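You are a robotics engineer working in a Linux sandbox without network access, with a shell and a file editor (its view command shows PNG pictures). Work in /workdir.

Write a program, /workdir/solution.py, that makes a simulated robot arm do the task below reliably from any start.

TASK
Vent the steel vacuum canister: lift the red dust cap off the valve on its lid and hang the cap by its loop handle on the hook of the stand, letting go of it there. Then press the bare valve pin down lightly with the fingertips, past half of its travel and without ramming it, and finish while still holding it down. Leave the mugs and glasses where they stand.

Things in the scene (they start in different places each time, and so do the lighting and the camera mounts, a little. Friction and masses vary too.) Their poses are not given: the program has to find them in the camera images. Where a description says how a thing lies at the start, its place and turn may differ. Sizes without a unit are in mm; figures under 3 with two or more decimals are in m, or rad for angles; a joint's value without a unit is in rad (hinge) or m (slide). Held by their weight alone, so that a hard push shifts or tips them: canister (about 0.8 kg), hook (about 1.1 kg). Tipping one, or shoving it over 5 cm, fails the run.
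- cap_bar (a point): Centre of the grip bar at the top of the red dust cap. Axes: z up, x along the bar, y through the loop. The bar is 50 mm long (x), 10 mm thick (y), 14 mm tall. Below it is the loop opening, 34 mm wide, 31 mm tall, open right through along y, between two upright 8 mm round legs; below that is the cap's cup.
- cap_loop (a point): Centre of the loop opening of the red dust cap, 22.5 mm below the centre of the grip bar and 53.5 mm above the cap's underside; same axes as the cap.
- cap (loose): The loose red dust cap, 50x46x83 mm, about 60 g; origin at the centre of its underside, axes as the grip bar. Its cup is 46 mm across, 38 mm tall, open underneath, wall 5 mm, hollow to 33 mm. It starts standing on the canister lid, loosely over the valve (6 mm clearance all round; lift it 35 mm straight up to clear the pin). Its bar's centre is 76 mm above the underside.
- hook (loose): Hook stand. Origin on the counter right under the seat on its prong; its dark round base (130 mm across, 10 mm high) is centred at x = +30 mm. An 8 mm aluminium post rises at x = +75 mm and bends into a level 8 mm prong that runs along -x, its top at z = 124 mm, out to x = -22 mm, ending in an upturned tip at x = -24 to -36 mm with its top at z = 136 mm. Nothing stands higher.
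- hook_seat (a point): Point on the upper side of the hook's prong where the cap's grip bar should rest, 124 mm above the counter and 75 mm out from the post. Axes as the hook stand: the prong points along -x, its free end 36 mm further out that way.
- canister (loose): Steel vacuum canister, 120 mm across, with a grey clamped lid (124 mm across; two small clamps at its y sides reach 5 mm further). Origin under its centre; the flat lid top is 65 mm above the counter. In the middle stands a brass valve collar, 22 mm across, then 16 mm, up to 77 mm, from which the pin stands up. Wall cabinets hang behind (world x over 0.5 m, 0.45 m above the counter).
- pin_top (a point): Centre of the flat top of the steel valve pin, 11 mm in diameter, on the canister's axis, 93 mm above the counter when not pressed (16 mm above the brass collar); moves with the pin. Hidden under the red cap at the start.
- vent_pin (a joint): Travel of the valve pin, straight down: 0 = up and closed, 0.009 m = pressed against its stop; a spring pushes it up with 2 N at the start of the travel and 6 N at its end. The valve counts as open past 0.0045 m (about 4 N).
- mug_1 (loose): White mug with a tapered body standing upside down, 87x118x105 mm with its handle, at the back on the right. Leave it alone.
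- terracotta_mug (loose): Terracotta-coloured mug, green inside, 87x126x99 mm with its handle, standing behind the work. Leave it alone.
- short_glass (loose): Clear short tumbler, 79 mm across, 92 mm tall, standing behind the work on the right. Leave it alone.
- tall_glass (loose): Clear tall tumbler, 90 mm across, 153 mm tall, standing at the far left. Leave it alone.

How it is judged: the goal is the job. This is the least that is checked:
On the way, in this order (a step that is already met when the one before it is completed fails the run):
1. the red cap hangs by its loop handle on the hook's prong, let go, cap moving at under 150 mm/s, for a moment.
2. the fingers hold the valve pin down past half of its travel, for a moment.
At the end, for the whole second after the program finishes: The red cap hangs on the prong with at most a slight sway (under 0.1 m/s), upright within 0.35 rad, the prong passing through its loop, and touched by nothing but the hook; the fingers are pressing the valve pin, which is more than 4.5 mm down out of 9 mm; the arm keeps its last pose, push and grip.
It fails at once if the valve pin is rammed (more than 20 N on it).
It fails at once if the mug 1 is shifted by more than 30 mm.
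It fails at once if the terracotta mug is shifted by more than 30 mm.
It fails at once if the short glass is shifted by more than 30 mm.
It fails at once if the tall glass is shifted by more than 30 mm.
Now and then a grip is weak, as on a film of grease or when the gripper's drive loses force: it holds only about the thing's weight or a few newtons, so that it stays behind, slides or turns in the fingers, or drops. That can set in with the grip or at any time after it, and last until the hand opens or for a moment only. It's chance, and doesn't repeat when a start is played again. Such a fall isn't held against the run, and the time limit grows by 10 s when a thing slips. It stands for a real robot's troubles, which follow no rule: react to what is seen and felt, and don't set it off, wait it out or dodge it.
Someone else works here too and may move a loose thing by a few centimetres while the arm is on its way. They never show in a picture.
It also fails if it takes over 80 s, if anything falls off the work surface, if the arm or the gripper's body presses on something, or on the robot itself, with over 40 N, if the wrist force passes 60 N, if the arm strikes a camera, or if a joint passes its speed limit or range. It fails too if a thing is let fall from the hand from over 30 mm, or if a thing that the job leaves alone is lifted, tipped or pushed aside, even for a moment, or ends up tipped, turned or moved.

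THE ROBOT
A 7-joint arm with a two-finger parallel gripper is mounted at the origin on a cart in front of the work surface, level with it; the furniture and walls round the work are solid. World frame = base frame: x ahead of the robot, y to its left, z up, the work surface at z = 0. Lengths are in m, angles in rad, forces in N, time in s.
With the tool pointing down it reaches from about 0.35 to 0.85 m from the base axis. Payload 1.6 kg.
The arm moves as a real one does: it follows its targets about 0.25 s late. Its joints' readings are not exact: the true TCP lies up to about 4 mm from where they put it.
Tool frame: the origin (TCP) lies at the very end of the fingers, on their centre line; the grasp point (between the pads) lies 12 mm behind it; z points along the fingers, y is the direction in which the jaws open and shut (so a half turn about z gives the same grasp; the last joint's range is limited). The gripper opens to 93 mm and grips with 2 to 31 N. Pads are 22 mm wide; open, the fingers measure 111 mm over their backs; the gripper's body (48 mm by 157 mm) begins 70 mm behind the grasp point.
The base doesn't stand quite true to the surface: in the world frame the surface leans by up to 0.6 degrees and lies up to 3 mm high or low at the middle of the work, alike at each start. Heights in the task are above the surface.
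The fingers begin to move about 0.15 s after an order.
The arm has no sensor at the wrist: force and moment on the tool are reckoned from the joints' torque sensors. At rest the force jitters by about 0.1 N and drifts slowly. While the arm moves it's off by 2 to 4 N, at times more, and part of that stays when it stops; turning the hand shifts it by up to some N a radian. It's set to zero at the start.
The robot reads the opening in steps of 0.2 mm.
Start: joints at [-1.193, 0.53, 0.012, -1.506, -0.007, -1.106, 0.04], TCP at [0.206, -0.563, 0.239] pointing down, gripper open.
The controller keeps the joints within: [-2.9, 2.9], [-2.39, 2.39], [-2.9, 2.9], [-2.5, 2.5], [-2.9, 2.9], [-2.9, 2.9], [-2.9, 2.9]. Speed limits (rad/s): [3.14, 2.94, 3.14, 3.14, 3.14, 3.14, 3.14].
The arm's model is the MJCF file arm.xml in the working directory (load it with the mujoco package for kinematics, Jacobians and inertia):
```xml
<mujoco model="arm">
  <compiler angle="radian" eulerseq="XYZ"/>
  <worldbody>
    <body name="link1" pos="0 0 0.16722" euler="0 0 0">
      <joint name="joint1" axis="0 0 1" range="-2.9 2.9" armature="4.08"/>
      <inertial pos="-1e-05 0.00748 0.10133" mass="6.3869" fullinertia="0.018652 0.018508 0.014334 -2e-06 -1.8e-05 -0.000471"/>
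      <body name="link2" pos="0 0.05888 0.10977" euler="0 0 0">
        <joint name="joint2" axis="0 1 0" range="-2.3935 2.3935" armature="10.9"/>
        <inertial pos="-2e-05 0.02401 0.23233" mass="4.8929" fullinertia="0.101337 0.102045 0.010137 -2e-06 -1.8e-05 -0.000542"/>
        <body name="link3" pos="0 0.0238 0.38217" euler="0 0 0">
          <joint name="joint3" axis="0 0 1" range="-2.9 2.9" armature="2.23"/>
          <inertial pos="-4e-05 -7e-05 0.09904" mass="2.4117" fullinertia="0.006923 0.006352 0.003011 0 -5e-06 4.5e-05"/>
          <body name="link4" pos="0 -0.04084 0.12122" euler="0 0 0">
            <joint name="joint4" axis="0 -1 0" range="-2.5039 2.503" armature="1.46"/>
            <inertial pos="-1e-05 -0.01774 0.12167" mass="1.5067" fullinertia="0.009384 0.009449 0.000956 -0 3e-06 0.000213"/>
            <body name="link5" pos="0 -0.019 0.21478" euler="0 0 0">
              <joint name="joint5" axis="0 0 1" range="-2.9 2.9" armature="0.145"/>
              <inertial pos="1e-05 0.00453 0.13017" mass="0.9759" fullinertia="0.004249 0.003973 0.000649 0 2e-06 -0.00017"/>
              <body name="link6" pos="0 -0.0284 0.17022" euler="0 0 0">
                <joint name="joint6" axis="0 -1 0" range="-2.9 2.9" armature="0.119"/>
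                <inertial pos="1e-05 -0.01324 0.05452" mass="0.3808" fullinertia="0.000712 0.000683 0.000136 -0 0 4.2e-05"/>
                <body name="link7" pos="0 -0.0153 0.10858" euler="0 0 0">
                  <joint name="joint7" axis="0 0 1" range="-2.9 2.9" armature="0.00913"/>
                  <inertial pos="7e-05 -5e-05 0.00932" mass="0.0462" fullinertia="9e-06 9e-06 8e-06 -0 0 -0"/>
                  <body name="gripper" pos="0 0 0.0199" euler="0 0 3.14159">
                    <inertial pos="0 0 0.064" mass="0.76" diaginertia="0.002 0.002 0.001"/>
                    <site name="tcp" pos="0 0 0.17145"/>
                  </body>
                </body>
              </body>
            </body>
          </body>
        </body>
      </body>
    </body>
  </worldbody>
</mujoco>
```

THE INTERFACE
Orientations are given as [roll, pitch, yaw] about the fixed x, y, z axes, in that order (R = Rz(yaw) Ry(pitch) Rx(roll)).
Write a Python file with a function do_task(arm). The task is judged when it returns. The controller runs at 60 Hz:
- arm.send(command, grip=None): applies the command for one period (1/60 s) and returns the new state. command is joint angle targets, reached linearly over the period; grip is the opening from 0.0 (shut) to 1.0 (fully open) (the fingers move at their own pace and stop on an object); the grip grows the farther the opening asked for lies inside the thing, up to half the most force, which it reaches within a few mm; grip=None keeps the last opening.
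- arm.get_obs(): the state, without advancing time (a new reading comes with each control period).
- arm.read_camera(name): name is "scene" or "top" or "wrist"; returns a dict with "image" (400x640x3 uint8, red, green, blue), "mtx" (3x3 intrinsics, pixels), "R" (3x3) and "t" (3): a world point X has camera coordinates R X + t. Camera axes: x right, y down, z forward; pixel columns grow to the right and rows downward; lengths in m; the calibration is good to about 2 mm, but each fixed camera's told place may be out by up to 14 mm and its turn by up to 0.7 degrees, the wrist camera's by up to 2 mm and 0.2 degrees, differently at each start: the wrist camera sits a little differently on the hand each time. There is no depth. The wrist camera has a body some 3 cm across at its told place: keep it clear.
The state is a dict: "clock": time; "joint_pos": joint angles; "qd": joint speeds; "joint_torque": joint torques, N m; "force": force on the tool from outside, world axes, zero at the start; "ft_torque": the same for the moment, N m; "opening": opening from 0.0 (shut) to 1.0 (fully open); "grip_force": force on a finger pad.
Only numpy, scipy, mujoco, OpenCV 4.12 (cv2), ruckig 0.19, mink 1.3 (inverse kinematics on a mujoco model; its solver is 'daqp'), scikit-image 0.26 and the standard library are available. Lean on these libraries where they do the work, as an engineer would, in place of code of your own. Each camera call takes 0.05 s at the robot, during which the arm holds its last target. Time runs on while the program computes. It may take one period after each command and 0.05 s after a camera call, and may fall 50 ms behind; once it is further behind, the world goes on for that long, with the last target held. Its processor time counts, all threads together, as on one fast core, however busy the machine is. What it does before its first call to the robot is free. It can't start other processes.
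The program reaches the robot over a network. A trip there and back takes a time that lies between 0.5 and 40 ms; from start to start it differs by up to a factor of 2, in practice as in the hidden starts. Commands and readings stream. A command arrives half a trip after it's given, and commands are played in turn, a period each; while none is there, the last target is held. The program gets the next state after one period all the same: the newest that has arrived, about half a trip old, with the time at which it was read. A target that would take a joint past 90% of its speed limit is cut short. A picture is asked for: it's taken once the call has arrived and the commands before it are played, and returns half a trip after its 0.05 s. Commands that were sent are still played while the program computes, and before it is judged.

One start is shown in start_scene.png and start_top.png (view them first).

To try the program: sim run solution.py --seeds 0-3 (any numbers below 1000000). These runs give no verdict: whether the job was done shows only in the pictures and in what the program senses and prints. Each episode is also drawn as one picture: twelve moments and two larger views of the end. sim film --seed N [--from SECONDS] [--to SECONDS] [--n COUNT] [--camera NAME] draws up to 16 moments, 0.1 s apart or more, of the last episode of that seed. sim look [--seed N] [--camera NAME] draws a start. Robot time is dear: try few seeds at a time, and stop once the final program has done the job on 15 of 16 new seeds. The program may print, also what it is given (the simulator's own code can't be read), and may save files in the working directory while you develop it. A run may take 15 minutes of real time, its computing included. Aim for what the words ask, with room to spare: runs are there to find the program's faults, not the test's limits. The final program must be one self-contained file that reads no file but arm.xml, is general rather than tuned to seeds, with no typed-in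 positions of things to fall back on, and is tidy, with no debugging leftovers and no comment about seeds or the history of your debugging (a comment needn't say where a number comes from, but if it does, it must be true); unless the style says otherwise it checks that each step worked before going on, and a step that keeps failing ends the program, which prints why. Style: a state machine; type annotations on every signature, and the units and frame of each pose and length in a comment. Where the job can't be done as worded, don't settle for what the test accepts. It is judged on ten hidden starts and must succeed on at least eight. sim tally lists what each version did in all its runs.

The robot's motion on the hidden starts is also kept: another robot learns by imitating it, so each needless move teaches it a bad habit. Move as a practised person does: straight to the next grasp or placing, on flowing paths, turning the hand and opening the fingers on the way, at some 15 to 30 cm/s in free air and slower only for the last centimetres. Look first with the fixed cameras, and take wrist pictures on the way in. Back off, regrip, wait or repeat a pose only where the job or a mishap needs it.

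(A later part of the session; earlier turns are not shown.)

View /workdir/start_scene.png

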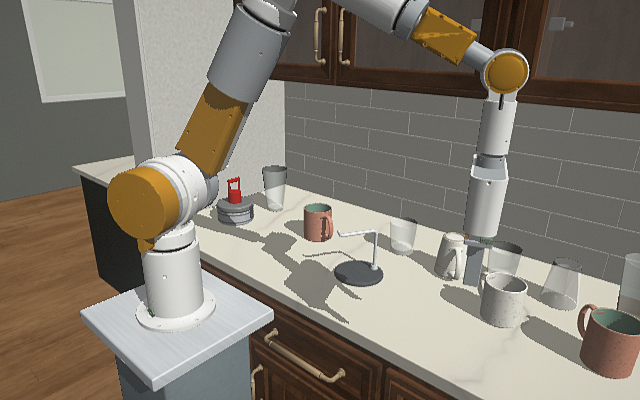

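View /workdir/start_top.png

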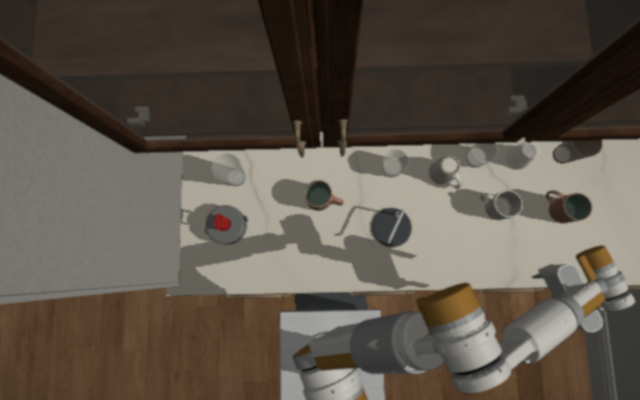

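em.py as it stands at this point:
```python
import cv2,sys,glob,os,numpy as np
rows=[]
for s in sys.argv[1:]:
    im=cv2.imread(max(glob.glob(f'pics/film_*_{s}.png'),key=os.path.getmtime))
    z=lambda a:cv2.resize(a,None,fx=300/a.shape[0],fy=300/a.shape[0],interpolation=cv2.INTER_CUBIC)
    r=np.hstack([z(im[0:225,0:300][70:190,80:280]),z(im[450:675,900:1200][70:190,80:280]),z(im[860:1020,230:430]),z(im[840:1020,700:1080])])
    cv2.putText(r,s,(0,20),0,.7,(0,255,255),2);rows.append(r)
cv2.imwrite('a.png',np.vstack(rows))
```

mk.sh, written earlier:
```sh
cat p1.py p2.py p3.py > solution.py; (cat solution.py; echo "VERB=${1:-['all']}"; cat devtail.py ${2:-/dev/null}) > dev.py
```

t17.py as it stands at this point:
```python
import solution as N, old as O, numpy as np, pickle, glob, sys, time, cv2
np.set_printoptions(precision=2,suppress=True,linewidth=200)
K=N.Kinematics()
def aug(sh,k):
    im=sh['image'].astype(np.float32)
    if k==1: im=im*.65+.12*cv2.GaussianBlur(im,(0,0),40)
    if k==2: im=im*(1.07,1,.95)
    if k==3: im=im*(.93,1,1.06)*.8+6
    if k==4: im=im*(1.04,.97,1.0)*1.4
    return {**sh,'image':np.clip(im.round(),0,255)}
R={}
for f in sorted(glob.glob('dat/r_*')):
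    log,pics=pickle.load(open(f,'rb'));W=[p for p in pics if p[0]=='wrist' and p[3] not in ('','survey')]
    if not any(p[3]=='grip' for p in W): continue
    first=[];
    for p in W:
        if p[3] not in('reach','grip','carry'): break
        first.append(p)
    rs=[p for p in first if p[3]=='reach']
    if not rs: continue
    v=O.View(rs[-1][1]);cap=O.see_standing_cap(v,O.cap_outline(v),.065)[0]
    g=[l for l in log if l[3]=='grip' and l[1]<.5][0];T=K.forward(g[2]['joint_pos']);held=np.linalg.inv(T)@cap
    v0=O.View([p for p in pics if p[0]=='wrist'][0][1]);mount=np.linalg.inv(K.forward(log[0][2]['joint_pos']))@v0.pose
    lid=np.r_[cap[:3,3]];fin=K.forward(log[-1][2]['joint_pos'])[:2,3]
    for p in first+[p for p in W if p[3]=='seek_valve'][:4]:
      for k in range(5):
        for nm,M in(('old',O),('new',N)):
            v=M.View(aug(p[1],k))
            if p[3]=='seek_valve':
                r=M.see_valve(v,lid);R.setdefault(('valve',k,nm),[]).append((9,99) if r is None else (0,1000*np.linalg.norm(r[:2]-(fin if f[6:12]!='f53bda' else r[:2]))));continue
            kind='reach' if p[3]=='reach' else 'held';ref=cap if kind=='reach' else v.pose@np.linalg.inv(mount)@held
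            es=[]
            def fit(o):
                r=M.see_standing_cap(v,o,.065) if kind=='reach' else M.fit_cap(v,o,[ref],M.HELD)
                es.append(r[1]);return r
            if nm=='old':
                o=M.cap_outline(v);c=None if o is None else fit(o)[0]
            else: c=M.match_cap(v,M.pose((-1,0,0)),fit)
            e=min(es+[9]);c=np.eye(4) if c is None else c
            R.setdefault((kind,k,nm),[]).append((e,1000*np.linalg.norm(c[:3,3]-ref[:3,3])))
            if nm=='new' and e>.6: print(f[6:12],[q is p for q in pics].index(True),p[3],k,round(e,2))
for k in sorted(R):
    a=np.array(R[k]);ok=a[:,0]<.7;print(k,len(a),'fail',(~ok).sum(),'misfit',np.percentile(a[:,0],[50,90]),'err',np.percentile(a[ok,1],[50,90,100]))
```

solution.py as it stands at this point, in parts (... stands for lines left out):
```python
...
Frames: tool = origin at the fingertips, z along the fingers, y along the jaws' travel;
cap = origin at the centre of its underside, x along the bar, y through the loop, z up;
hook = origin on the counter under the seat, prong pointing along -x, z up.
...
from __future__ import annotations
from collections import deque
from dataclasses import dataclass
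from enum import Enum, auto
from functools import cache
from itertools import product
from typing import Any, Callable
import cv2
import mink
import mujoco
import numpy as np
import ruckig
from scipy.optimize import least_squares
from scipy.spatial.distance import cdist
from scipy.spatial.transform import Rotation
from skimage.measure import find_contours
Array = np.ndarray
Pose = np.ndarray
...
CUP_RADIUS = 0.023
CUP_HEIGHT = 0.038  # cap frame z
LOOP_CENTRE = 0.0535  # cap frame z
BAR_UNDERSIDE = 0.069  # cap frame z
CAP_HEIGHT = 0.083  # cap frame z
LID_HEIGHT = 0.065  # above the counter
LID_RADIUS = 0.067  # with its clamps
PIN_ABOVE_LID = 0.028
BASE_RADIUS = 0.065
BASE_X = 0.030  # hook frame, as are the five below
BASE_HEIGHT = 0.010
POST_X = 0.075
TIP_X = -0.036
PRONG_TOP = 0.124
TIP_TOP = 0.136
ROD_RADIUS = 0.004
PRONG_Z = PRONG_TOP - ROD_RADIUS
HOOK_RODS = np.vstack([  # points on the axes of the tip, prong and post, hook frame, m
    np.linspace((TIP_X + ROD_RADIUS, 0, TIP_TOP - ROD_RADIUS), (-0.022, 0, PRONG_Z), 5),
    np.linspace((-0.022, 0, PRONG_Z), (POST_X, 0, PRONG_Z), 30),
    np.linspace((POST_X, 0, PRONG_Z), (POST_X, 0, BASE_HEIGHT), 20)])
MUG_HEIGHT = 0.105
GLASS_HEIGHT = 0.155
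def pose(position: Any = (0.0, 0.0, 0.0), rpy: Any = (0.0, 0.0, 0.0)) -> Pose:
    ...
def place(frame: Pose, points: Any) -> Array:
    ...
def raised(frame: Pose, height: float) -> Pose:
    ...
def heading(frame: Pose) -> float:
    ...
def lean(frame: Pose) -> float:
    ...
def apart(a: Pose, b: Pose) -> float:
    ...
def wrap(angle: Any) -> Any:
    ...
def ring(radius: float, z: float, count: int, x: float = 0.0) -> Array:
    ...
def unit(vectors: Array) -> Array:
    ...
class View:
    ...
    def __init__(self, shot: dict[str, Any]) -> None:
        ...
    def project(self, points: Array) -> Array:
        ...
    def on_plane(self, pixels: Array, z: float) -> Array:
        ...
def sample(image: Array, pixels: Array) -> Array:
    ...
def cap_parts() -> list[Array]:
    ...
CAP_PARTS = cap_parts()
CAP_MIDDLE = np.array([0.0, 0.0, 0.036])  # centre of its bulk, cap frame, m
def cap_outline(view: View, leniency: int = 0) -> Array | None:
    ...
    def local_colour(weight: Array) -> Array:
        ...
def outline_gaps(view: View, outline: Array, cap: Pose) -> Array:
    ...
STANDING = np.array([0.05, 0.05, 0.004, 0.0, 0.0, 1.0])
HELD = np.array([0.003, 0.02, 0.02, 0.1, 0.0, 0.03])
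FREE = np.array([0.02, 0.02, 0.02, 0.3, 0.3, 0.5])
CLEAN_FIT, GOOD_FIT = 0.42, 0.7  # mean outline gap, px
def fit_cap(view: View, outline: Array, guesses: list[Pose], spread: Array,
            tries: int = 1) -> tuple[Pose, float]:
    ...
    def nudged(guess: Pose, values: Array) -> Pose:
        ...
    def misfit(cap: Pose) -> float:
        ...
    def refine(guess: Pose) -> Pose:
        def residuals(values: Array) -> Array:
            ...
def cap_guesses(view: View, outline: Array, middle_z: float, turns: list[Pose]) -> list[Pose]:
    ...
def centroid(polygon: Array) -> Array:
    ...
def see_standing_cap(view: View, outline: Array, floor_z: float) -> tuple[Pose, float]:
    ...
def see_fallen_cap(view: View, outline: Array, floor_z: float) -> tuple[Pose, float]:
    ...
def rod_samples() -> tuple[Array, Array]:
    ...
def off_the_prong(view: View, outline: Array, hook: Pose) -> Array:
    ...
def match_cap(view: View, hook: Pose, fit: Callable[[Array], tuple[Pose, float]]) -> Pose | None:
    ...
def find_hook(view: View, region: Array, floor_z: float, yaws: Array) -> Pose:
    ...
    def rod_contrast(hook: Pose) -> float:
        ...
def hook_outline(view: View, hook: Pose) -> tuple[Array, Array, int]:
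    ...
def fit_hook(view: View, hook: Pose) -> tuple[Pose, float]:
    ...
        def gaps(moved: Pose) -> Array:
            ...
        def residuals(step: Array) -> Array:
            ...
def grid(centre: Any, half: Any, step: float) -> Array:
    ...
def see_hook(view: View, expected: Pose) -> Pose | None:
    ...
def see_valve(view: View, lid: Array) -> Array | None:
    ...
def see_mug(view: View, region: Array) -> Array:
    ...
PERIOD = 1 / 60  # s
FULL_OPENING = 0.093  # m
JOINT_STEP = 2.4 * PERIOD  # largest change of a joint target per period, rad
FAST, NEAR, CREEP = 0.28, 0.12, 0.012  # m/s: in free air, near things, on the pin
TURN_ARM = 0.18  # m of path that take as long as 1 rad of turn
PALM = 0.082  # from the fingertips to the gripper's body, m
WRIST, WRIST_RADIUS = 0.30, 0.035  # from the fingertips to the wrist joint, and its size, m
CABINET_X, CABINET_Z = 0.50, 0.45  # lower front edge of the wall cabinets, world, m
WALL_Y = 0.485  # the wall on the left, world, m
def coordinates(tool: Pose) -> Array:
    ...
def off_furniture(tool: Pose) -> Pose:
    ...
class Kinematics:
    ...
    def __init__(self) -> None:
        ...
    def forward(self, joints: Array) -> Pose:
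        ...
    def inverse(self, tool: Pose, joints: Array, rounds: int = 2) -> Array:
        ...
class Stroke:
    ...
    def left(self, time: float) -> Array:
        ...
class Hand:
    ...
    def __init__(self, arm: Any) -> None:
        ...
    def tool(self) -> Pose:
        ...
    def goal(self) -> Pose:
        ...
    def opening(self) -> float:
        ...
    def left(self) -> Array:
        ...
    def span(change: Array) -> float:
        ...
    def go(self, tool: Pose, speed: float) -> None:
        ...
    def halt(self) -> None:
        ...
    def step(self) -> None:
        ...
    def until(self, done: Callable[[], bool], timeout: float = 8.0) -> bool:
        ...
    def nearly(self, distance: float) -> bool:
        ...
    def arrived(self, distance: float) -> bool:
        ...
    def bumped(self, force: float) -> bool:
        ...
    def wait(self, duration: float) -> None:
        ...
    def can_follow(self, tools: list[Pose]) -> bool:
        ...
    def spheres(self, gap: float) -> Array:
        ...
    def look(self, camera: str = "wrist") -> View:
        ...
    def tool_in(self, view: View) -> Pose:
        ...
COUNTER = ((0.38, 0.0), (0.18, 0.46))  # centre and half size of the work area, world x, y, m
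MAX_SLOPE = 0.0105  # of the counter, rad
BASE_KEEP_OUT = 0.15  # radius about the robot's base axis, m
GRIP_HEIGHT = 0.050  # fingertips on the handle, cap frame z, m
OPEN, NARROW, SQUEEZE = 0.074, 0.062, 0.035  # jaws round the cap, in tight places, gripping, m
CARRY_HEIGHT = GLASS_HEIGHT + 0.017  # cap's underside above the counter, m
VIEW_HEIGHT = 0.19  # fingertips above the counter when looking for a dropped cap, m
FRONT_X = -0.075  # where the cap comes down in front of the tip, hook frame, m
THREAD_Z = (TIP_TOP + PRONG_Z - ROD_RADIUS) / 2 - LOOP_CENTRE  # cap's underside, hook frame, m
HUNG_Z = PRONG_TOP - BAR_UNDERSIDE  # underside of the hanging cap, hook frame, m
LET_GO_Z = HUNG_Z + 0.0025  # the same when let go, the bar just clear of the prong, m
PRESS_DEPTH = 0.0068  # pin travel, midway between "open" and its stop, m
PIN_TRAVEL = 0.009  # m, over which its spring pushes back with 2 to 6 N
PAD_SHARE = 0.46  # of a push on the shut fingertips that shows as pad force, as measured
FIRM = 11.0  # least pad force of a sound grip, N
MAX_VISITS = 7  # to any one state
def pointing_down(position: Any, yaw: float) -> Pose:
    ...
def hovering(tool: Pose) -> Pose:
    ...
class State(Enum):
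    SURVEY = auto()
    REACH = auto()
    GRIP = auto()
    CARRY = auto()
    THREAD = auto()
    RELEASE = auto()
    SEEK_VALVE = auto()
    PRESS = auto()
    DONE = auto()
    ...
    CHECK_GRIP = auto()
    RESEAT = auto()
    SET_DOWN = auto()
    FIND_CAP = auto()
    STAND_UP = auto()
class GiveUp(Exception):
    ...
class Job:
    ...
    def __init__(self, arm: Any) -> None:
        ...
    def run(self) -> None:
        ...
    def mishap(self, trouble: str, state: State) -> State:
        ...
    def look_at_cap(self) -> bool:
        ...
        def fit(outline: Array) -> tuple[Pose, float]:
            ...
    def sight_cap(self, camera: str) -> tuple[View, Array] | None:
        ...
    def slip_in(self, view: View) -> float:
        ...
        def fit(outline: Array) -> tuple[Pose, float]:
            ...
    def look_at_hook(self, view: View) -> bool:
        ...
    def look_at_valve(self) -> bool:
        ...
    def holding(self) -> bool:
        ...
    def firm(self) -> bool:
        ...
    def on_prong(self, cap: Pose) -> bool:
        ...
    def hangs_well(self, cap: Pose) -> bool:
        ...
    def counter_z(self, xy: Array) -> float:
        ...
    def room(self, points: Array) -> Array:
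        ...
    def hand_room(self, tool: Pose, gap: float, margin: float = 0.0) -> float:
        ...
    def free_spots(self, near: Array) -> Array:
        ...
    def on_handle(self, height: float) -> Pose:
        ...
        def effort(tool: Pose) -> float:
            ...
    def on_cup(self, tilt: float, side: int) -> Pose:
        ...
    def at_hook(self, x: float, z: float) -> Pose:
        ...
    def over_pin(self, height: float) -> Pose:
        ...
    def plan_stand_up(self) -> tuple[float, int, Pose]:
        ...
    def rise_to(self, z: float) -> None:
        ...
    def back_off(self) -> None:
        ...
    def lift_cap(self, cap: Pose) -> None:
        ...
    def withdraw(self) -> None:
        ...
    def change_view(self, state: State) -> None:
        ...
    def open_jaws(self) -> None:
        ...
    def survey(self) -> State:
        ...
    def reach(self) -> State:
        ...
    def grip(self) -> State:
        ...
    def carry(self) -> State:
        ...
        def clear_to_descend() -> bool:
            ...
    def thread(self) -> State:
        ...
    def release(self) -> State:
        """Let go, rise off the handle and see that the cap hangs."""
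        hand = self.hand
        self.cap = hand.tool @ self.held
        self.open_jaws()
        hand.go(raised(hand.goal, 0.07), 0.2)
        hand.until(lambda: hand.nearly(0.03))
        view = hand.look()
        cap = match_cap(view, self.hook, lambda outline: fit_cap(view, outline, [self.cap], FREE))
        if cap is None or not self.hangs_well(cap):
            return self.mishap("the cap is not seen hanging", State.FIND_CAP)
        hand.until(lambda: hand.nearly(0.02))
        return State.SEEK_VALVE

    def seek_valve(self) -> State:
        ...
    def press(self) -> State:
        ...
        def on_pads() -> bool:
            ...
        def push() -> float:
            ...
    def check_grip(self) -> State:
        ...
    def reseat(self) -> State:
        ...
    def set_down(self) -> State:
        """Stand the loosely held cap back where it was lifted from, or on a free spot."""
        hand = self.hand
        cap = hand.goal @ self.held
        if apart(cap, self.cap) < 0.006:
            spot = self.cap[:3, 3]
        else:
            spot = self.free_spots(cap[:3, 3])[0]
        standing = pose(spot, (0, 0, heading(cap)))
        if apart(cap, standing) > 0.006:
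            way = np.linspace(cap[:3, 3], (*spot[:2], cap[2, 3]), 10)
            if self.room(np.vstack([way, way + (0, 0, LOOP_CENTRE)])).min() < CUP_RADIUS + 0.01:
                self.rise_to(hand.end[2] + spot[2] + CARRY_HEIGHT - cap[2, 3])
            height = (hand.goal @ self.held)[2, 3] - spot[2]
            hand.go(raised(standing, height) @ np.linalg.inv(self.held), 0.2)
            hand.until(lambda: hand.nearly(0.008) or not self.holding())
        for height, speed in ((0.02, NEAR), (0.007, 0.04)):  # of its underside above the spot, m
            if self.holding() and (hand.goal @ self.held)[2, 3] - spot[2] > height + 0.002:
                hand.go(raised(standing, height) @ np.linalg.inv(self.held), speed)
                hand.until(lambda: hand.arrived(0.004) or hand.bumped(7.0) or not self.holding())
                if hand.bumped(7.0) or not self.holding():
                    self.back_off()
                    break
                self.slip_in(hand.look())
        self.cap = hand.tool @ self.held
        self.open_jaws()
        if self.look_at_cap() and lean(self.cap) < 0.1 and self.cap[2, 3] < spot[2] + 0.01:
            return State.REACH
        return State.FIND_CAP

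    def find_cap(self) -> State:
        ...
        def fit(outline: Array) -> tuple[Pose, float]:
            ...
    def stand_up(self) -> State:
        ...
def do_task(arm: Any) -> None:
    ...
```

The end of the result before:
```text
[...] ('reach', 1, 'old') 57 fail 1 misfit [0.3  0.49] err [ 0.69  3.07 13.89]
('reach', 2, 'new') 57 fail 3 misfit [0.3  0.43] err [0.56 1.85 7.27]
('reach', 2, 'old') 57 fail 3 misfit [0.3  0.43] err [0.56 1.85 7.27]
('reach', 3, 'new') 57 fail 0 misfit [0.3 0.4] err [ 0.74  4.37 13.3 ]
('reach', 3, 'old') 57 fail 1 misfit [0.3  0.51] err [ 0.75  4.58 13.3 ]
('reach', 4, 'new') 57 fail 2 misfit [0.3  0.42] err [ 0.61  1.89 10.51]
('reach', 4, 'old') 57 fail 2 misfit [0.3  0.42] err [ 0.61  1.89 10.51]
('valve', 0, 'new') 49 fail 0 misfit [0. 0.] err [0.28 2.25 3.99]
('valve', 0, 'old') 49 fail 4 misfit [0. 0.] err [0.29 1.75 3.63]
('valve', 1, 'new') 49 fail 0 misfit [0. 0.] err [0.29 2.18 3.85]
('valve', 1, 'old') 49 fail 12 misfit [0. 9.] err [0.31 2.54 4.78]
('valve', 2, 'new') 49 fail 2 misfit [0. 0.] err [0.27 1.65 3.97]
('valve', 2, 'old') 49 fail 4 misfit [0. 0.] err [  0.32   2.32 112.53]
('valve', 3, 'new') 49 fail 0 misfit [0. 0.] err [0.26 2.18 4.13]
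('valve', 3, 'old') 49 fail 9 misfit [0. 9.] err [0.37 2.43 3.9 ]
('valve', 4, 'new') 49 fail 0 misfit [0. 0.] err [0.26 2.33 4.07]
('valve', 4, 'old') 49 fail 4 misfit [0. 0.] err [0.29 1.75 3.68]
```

```bash
cd /workdir && cat > t18.py <<'E'
from solution import *
import pickle,glob
src=open('t17.py').read();exec(src[src.index('def aug'):src.index('R={}')])
np.set_printoptions(precision=2,suppress=True,linewidth=200)
K=Kinematics();R={};ims=[]
for f in sorted(glob.glob('dat/r_*')):
    log,pics=pickle.load(open(f,'rb'))
    rel=[l for l in log if l[3]=='release']
    if not rel: continue
    T=K.forward(rel[-1 if 0 else 0][2]['joint_pos']);h0=pose((*T[:2,3],0),(0,0,heading(T)))
    th=[p for p in pics if p[3]=='thread'];ref=see_hook(View(th[-1][1]),h0)
    if ref is None: print(f,'noref');continue
    for p in [p for p in pics if p[3]=='carry'][-1:]+th[-3:]:
        base=see_hook(View(p[1]),ref)
        for k in range(5):
            h=see_hook(View(aug(p[1],k)),pose((.006,-.008,0))@ref)
            R.setdefault((p[3],k),[]).append(99 if h is None or base is None else 1000*apart(h,base))
    fin=K.forward(log[-1][2]['joint_pos'])[:2,3]
    for p in [p for p in pics if p[3]=='seek_valve'][:4]:
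        v=View(aug(p[1],2));lid=np.r_[fin,.065]
        if see_valve(v,lid) is None: ims.append(v.image[...,::-1].astype(np.uint8));print(f,p[2]['clock'])
for k in sorted(R): a=np.array(R[k]);print(k,len(a),(a>90).sum(),np.percentile(a[a<90],[50,90,100]))
if ims: cv2.imwrite('a.png',np.hstack(ims[:3]))
E
python t18.py
```

View /workdir/a.png

```text
dat/r_3e559d.pkl 13.575
('carry', 0) 16 1 [0.08 0.26 3.25]
('carry', 1) 16 1 [0.04 0.32 2.87]
('carry', 2) 16 1 [0.08 0.33 3.28]
('carry', 3) 16 2 [0.05 0.5  3.15]
('carry', 4) 16 1 [0.05 0.81 3.25]
('thread', 0) 48 0 [0.01 0.03 0.15]
('thread', 1) 48 0 [0.01 0.03 0.14]
('thread', 2) 48 0 [0.01 0.03 0.15]
('thread', 3) 48 0 [0.01 0.03 0.81]
('thread', 4) 48 0 [0.01 0.04 0.15]
```

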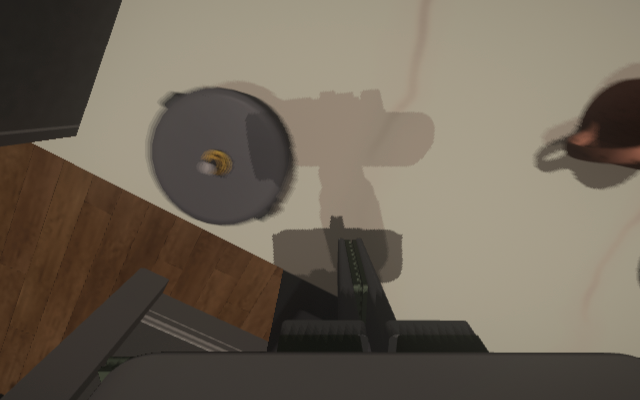

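```bash
cd /workdir && md5sum solution.py; sim run solution.py --seeds 404-405; python em.py 404 405
```

View /workdir/a.png

```text
7e6457b777223ef5473be4d3f1fd33ca  solution.py
seed 404: ran (16.97 s, 0.13 s of it while the program computed)
  peaks (forces smoothed over 0.04 s; joint_speed as a share of its limit): {'wrist_N': 5.96, 'joint_speed': 0.24}; upsets: ['hook was moved 27 mm at 8.1 s']
  printed:
    8.4 s: the hook has moved; going to THREAD
    Cap hung; holding the pin 6.6 mm down with 5.0 N
seed 405: ran (14.29 s, 0.48 s of it while the program computed)
  peaks (forces smoothed over 0.04 s; joint_speed as a share of its limit): {'wrist_N': 6.25, 'joint_speed': 0.24}
  printed:
    Cap hung; holding the pin 6.6 mm down with 5.1 N
seed 404 drawn, picture: /workdir/pics/film_106_404.png
seed 405 drawn, picture: /workdir/pics/film_106_405.png
2 run
```

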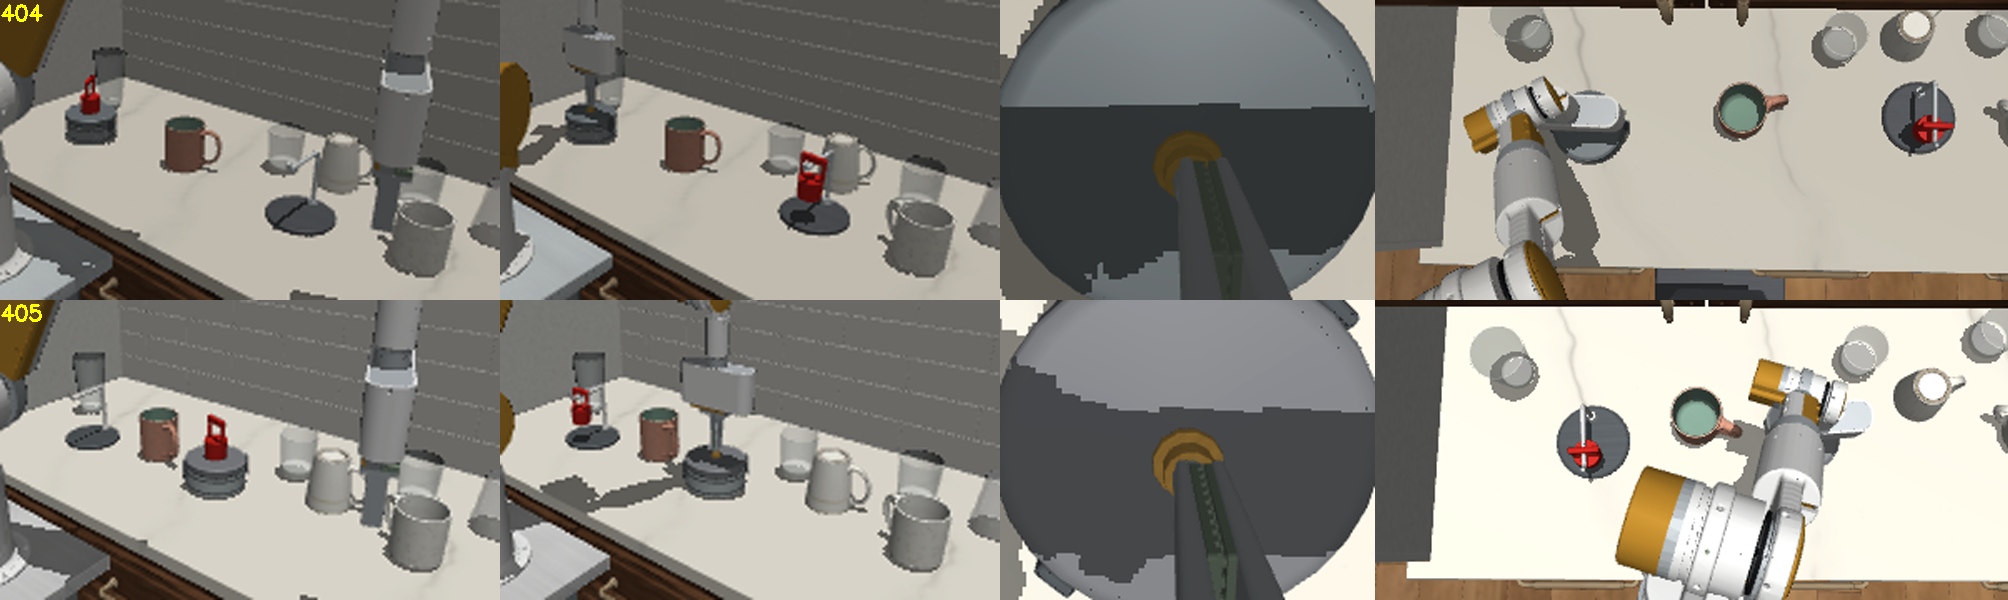

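```bash
cd /workdir && cat > plan.py <<'E'
PLAN={'6508a8':('carry',1.5,30,0),'f53bda':('thread',.3,.25,.056)}
OFF={}
E
sh mk.sh "['find_cap','set_down','stand_up']" inj.py; sim run dev.py --seeds 404-405; python em.py 404 405
```

View /workdir/a.png

```text
seed 404: ran (35.97 s, 0.5 s of it while the program computed)
  peaks (forces smoothed over 0.04 s; joint_speed as a share of its limit): {'wrist_N': 12.11, 'joint_speed': 0.51}; upsets: ['hook was moved 27 mm at 8.1 s']
  printed:
    id f53bda
    8.1 s: the cap slips; going to CHECK_GRIP
    8.3 s: the cap is out of the hand; going to FIND_CAP
    11.03 find_cap end tool [ 338.9 -197.7  189.7] cap [ 325.3 -237.2   27.5] 2.872/1.544 held [-0.4  2.1 50.9] 1.570/3.139 hook [ 450.8 -359.1    4.5] -0.055/0.000 lid [452.8 227.8  65.4] pad 0.0
    22.17 stand_up end tool [ 286.6 -159.1  189.5] cap [ 326.9 -236.4   25.2] 2.851/1.535 held [-0.4  2.1 50.9] 1.570/3.139 hook [ 450.8 -359.1    4.5] -0.055/0.000 lid [452.8 227.8  65.4] pad 0.0
    22.59 find_cap end tool [ 289.6 -160.3  190.3] cap [ 286.4 -168.2    2.2] 1.604/0.000 held [-0.4  2.1 50.9] 1.570/3.139 hook [ 452.3 -359.5    3.1] -0.015/0.000 lid [452.8 227.8  65.4] pad 0.0
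    Cap hung; holding the pin 6.6 mm down with 5.1 N
seed 405: ran (23.05 s, 1.32 s of it while the program computed)
  peaks (forces smoothed over 0.04 s; joint_speed as a share of its limit): {'wrist_N': 6.35, 'joint_speed': 0.24}
  printed:
    id 6508a8
    6.0 s: the cap slips; going to CHECK_GRIP
    6.5 s: the grip is weak; going to SET_DOWN
    9.82 set_down end tool [320.4 141.3  55.8] cap [319.8 139.6   8.5] 1.611/0.002 held [-0.3  1.5 48.7] -1.562/3.140 hook [414.9 213.3  -0.2] 0.037/0.000 lid [ 452.  -154.6   65.4] pad 0.0
    11.31 find_cap end tool [319.7 141.3 173.5] cap [323.5 141.6   0.4] 1.637/0.000 held [-0.3  1.5 48.7] -1.562/3.140 hook [415.9 208.7  -0.2] 0.041/0.000 lid [ 452.  -154.6   65.4] pad 0.0
    Cap hung; holding the pin 6.6 mm down with 5.0 N
seed 404 drawn, picture: /workdir/pics/film_108_404.png
seed 405 drawn, picture: /workdir/pics/film_108_405.png
2 run
```

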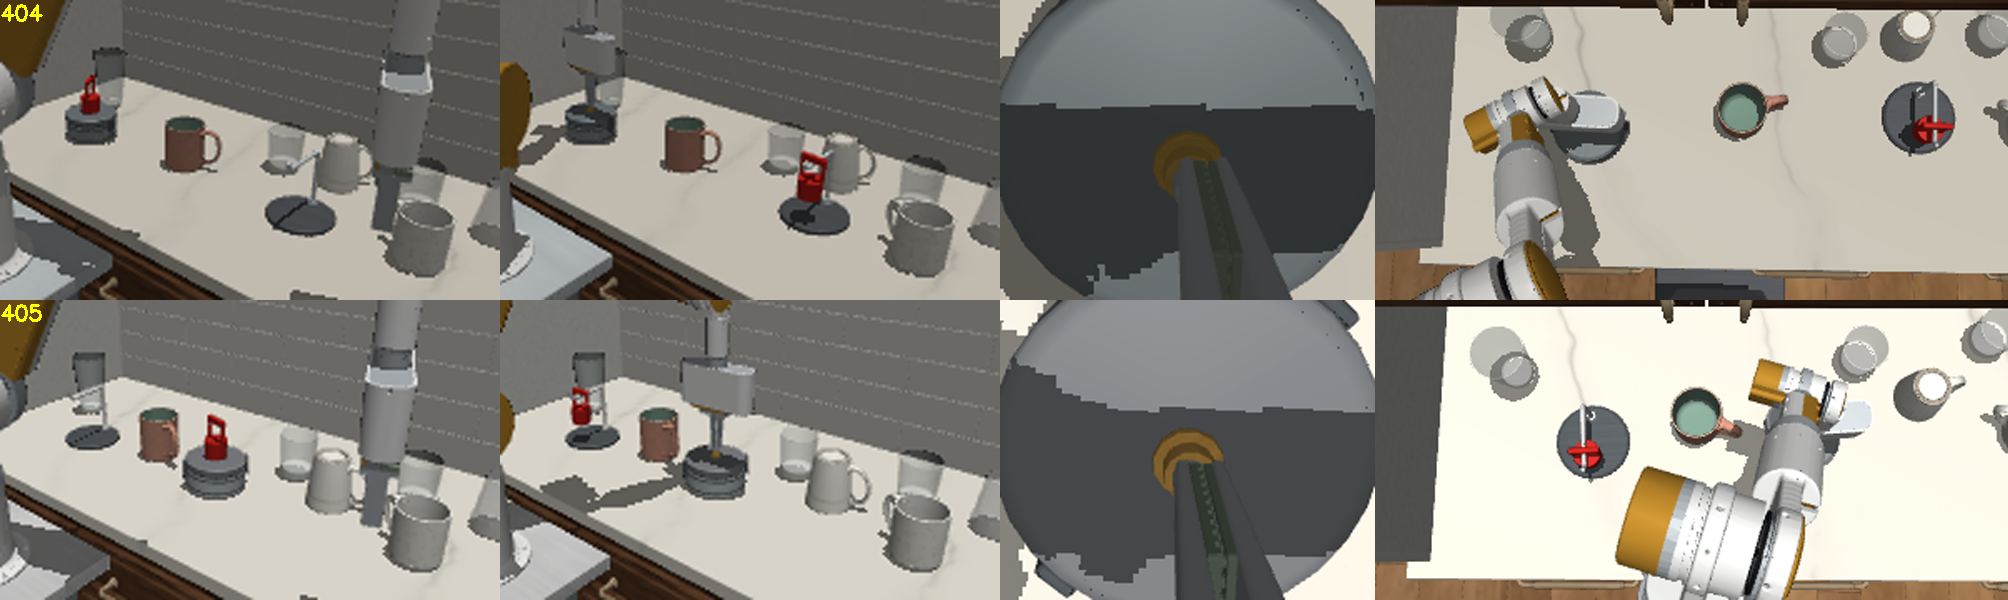

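```bash
cd /workdir && python - <<'E'
s=open('p3.py').read()
a='''        self.cap = hand.tool @ self.held
        self.open_jaws()
        if self.look_at_cap() and lean(self.cap) < 0.1 and self.cap[2, 3] < spot[2] + 0.01:'''
b='''        self.cap = standing
        self.open_jaws()
        hand.wait(0.1)  # for the cap to settle
        if self.look_at_cap() and self.cap[2, 3] < spot[2] + 0.01:'''
assert a in s
open('p3.py','w').write(s.replace(a,b))
E
sh mk.sh; md5sum solution.py; awk 'length>100' solution.py; sim run solution.py --seeds 500-503; sim run solution.py --seeds 504-507; python em.py 500 501 502 503; cp a.png a1.png; python em.py 504 505 506 507
```

View /workdir/a1.png

View /workdir/a.png

```text
27e2445d1e3ade3e2cfd76eee25ac4a4  solution.py
seed 500: ran (17.87 s, 0.3 s of it while the program computed)
  peaks (forces smoothed over 0.04 s; joint_speed as a share of its limit): {'wrist_N': 6.38, 'joint_speed': 0.24}; upsets: ['hook was moved 22 mm at 9.1 s']
  printed:
    3.7 s: the cap does not follow the hand; going to CHECK_GRIP
    4.2 s: the grip is weak; going to SET_DOWN
    9.2 s: the hook has moved; going to THREAD
    Cap hung; holding the pin 6.6 mm down with 5.0 N
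seed 501: ran (17.5 s, 0.31 s of it while the program computed)
  peaks (forces smoothed over 0.04 s; joint_speed as a share of its limit): {'wrist_N': 6.72, 'joint_speed': 0.32}
  printed:
    Cap hung; holding the pin 6.6 mm down with 5.1 N
seed 502: ran (15.52 s, 0.17 s of it while the program computed)
  peaks (forces smoothed over 0.04 s; joint_speed as a share of its limit): {'wrist_N': 5.74, 'joint_speed': 0.21}; upsets: ['hook was moved 20 mm at 6.3 s']
  printed:
    7.1 s: the hook has moved; going to THREAD
    Cap hung; holding the pin 6.6 mm down with 5.0 N
seed 503: ran (13.94 s, 0.21 s of it while the program computed)
  peaks (forces smoothed over 0.04 s; joint_speed as a share of its limit): {'wrist_N': 7.0, 'joint_speed': 0.28}
  printed:
    Cap hung; holding the pin 6.6 mm down with 5.1 N
seed 500 drawn, picture: /workdir/pics/film_112_500.png
seed 501 drawn, picture: /workdir/pics/film_112_501.png
seed 502 drawn, picture: /workdir/pics/film_112_502.png
seed 503 drawn, picture: /workdir/pics/film_112_503.png
4 run
seed 504: ran (13.89 s, 0.17 s of it while the program computed)
  peaks (forces smoothed over 0.04 s; joint_speed as a share of its limit): {'wrist_N': 6.36, 'joint_speed': 0.24}
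  printed:
    Cap hung; holding the pin 6.6 mm down with 5.1 N
seed 505: ran (15.04 s, 0.12 s of it while the program computed)
  peaks (forces smoothed over 0.04 s; joint_speed as a share of its limit): {'wrist_N': 5.11, 'joint_speed': 0.23}
  printed:
    Cap hung; holding the pin 6.5 mm down with 5.0 N
seed 506: ran (17.27 s, 0.07 s of it while the program computed)
  peaks (forces smoothed over 0.04 s; joint_speed as a share of its limit): {'wrist_N': 6.24, 'joint_speed': 0.29}; upsets: ['hook was moved 34 mm at 8.1 s']
  printed:
    8.5 s: the hook has moved; going to THREAD
    Cap hung; holding the pin 6.6 mm down with 5.0 N
seed 507: ran (16.98 s, 0.34 s of it while the program computed)
  peaks (forces smoothed over 0.04 s; joint_speed as a share of its limit): {'wrist_N': 6.65, 'joint_speed': 0.32}
  printed:
    Cap hung; holding the pin 6.6 mm down with 5.1 N
seed 504 drawn, picture: /workdir/pics/film_116_504.png
seed 505 drawn, picture: /workdir/pics/film_116_505.png
seed 506 drawn, picture: /workdir/pics/film_116_506.png
seed 507 drawn, picture: /workdir/pics/film_116_507.png
4 run
```

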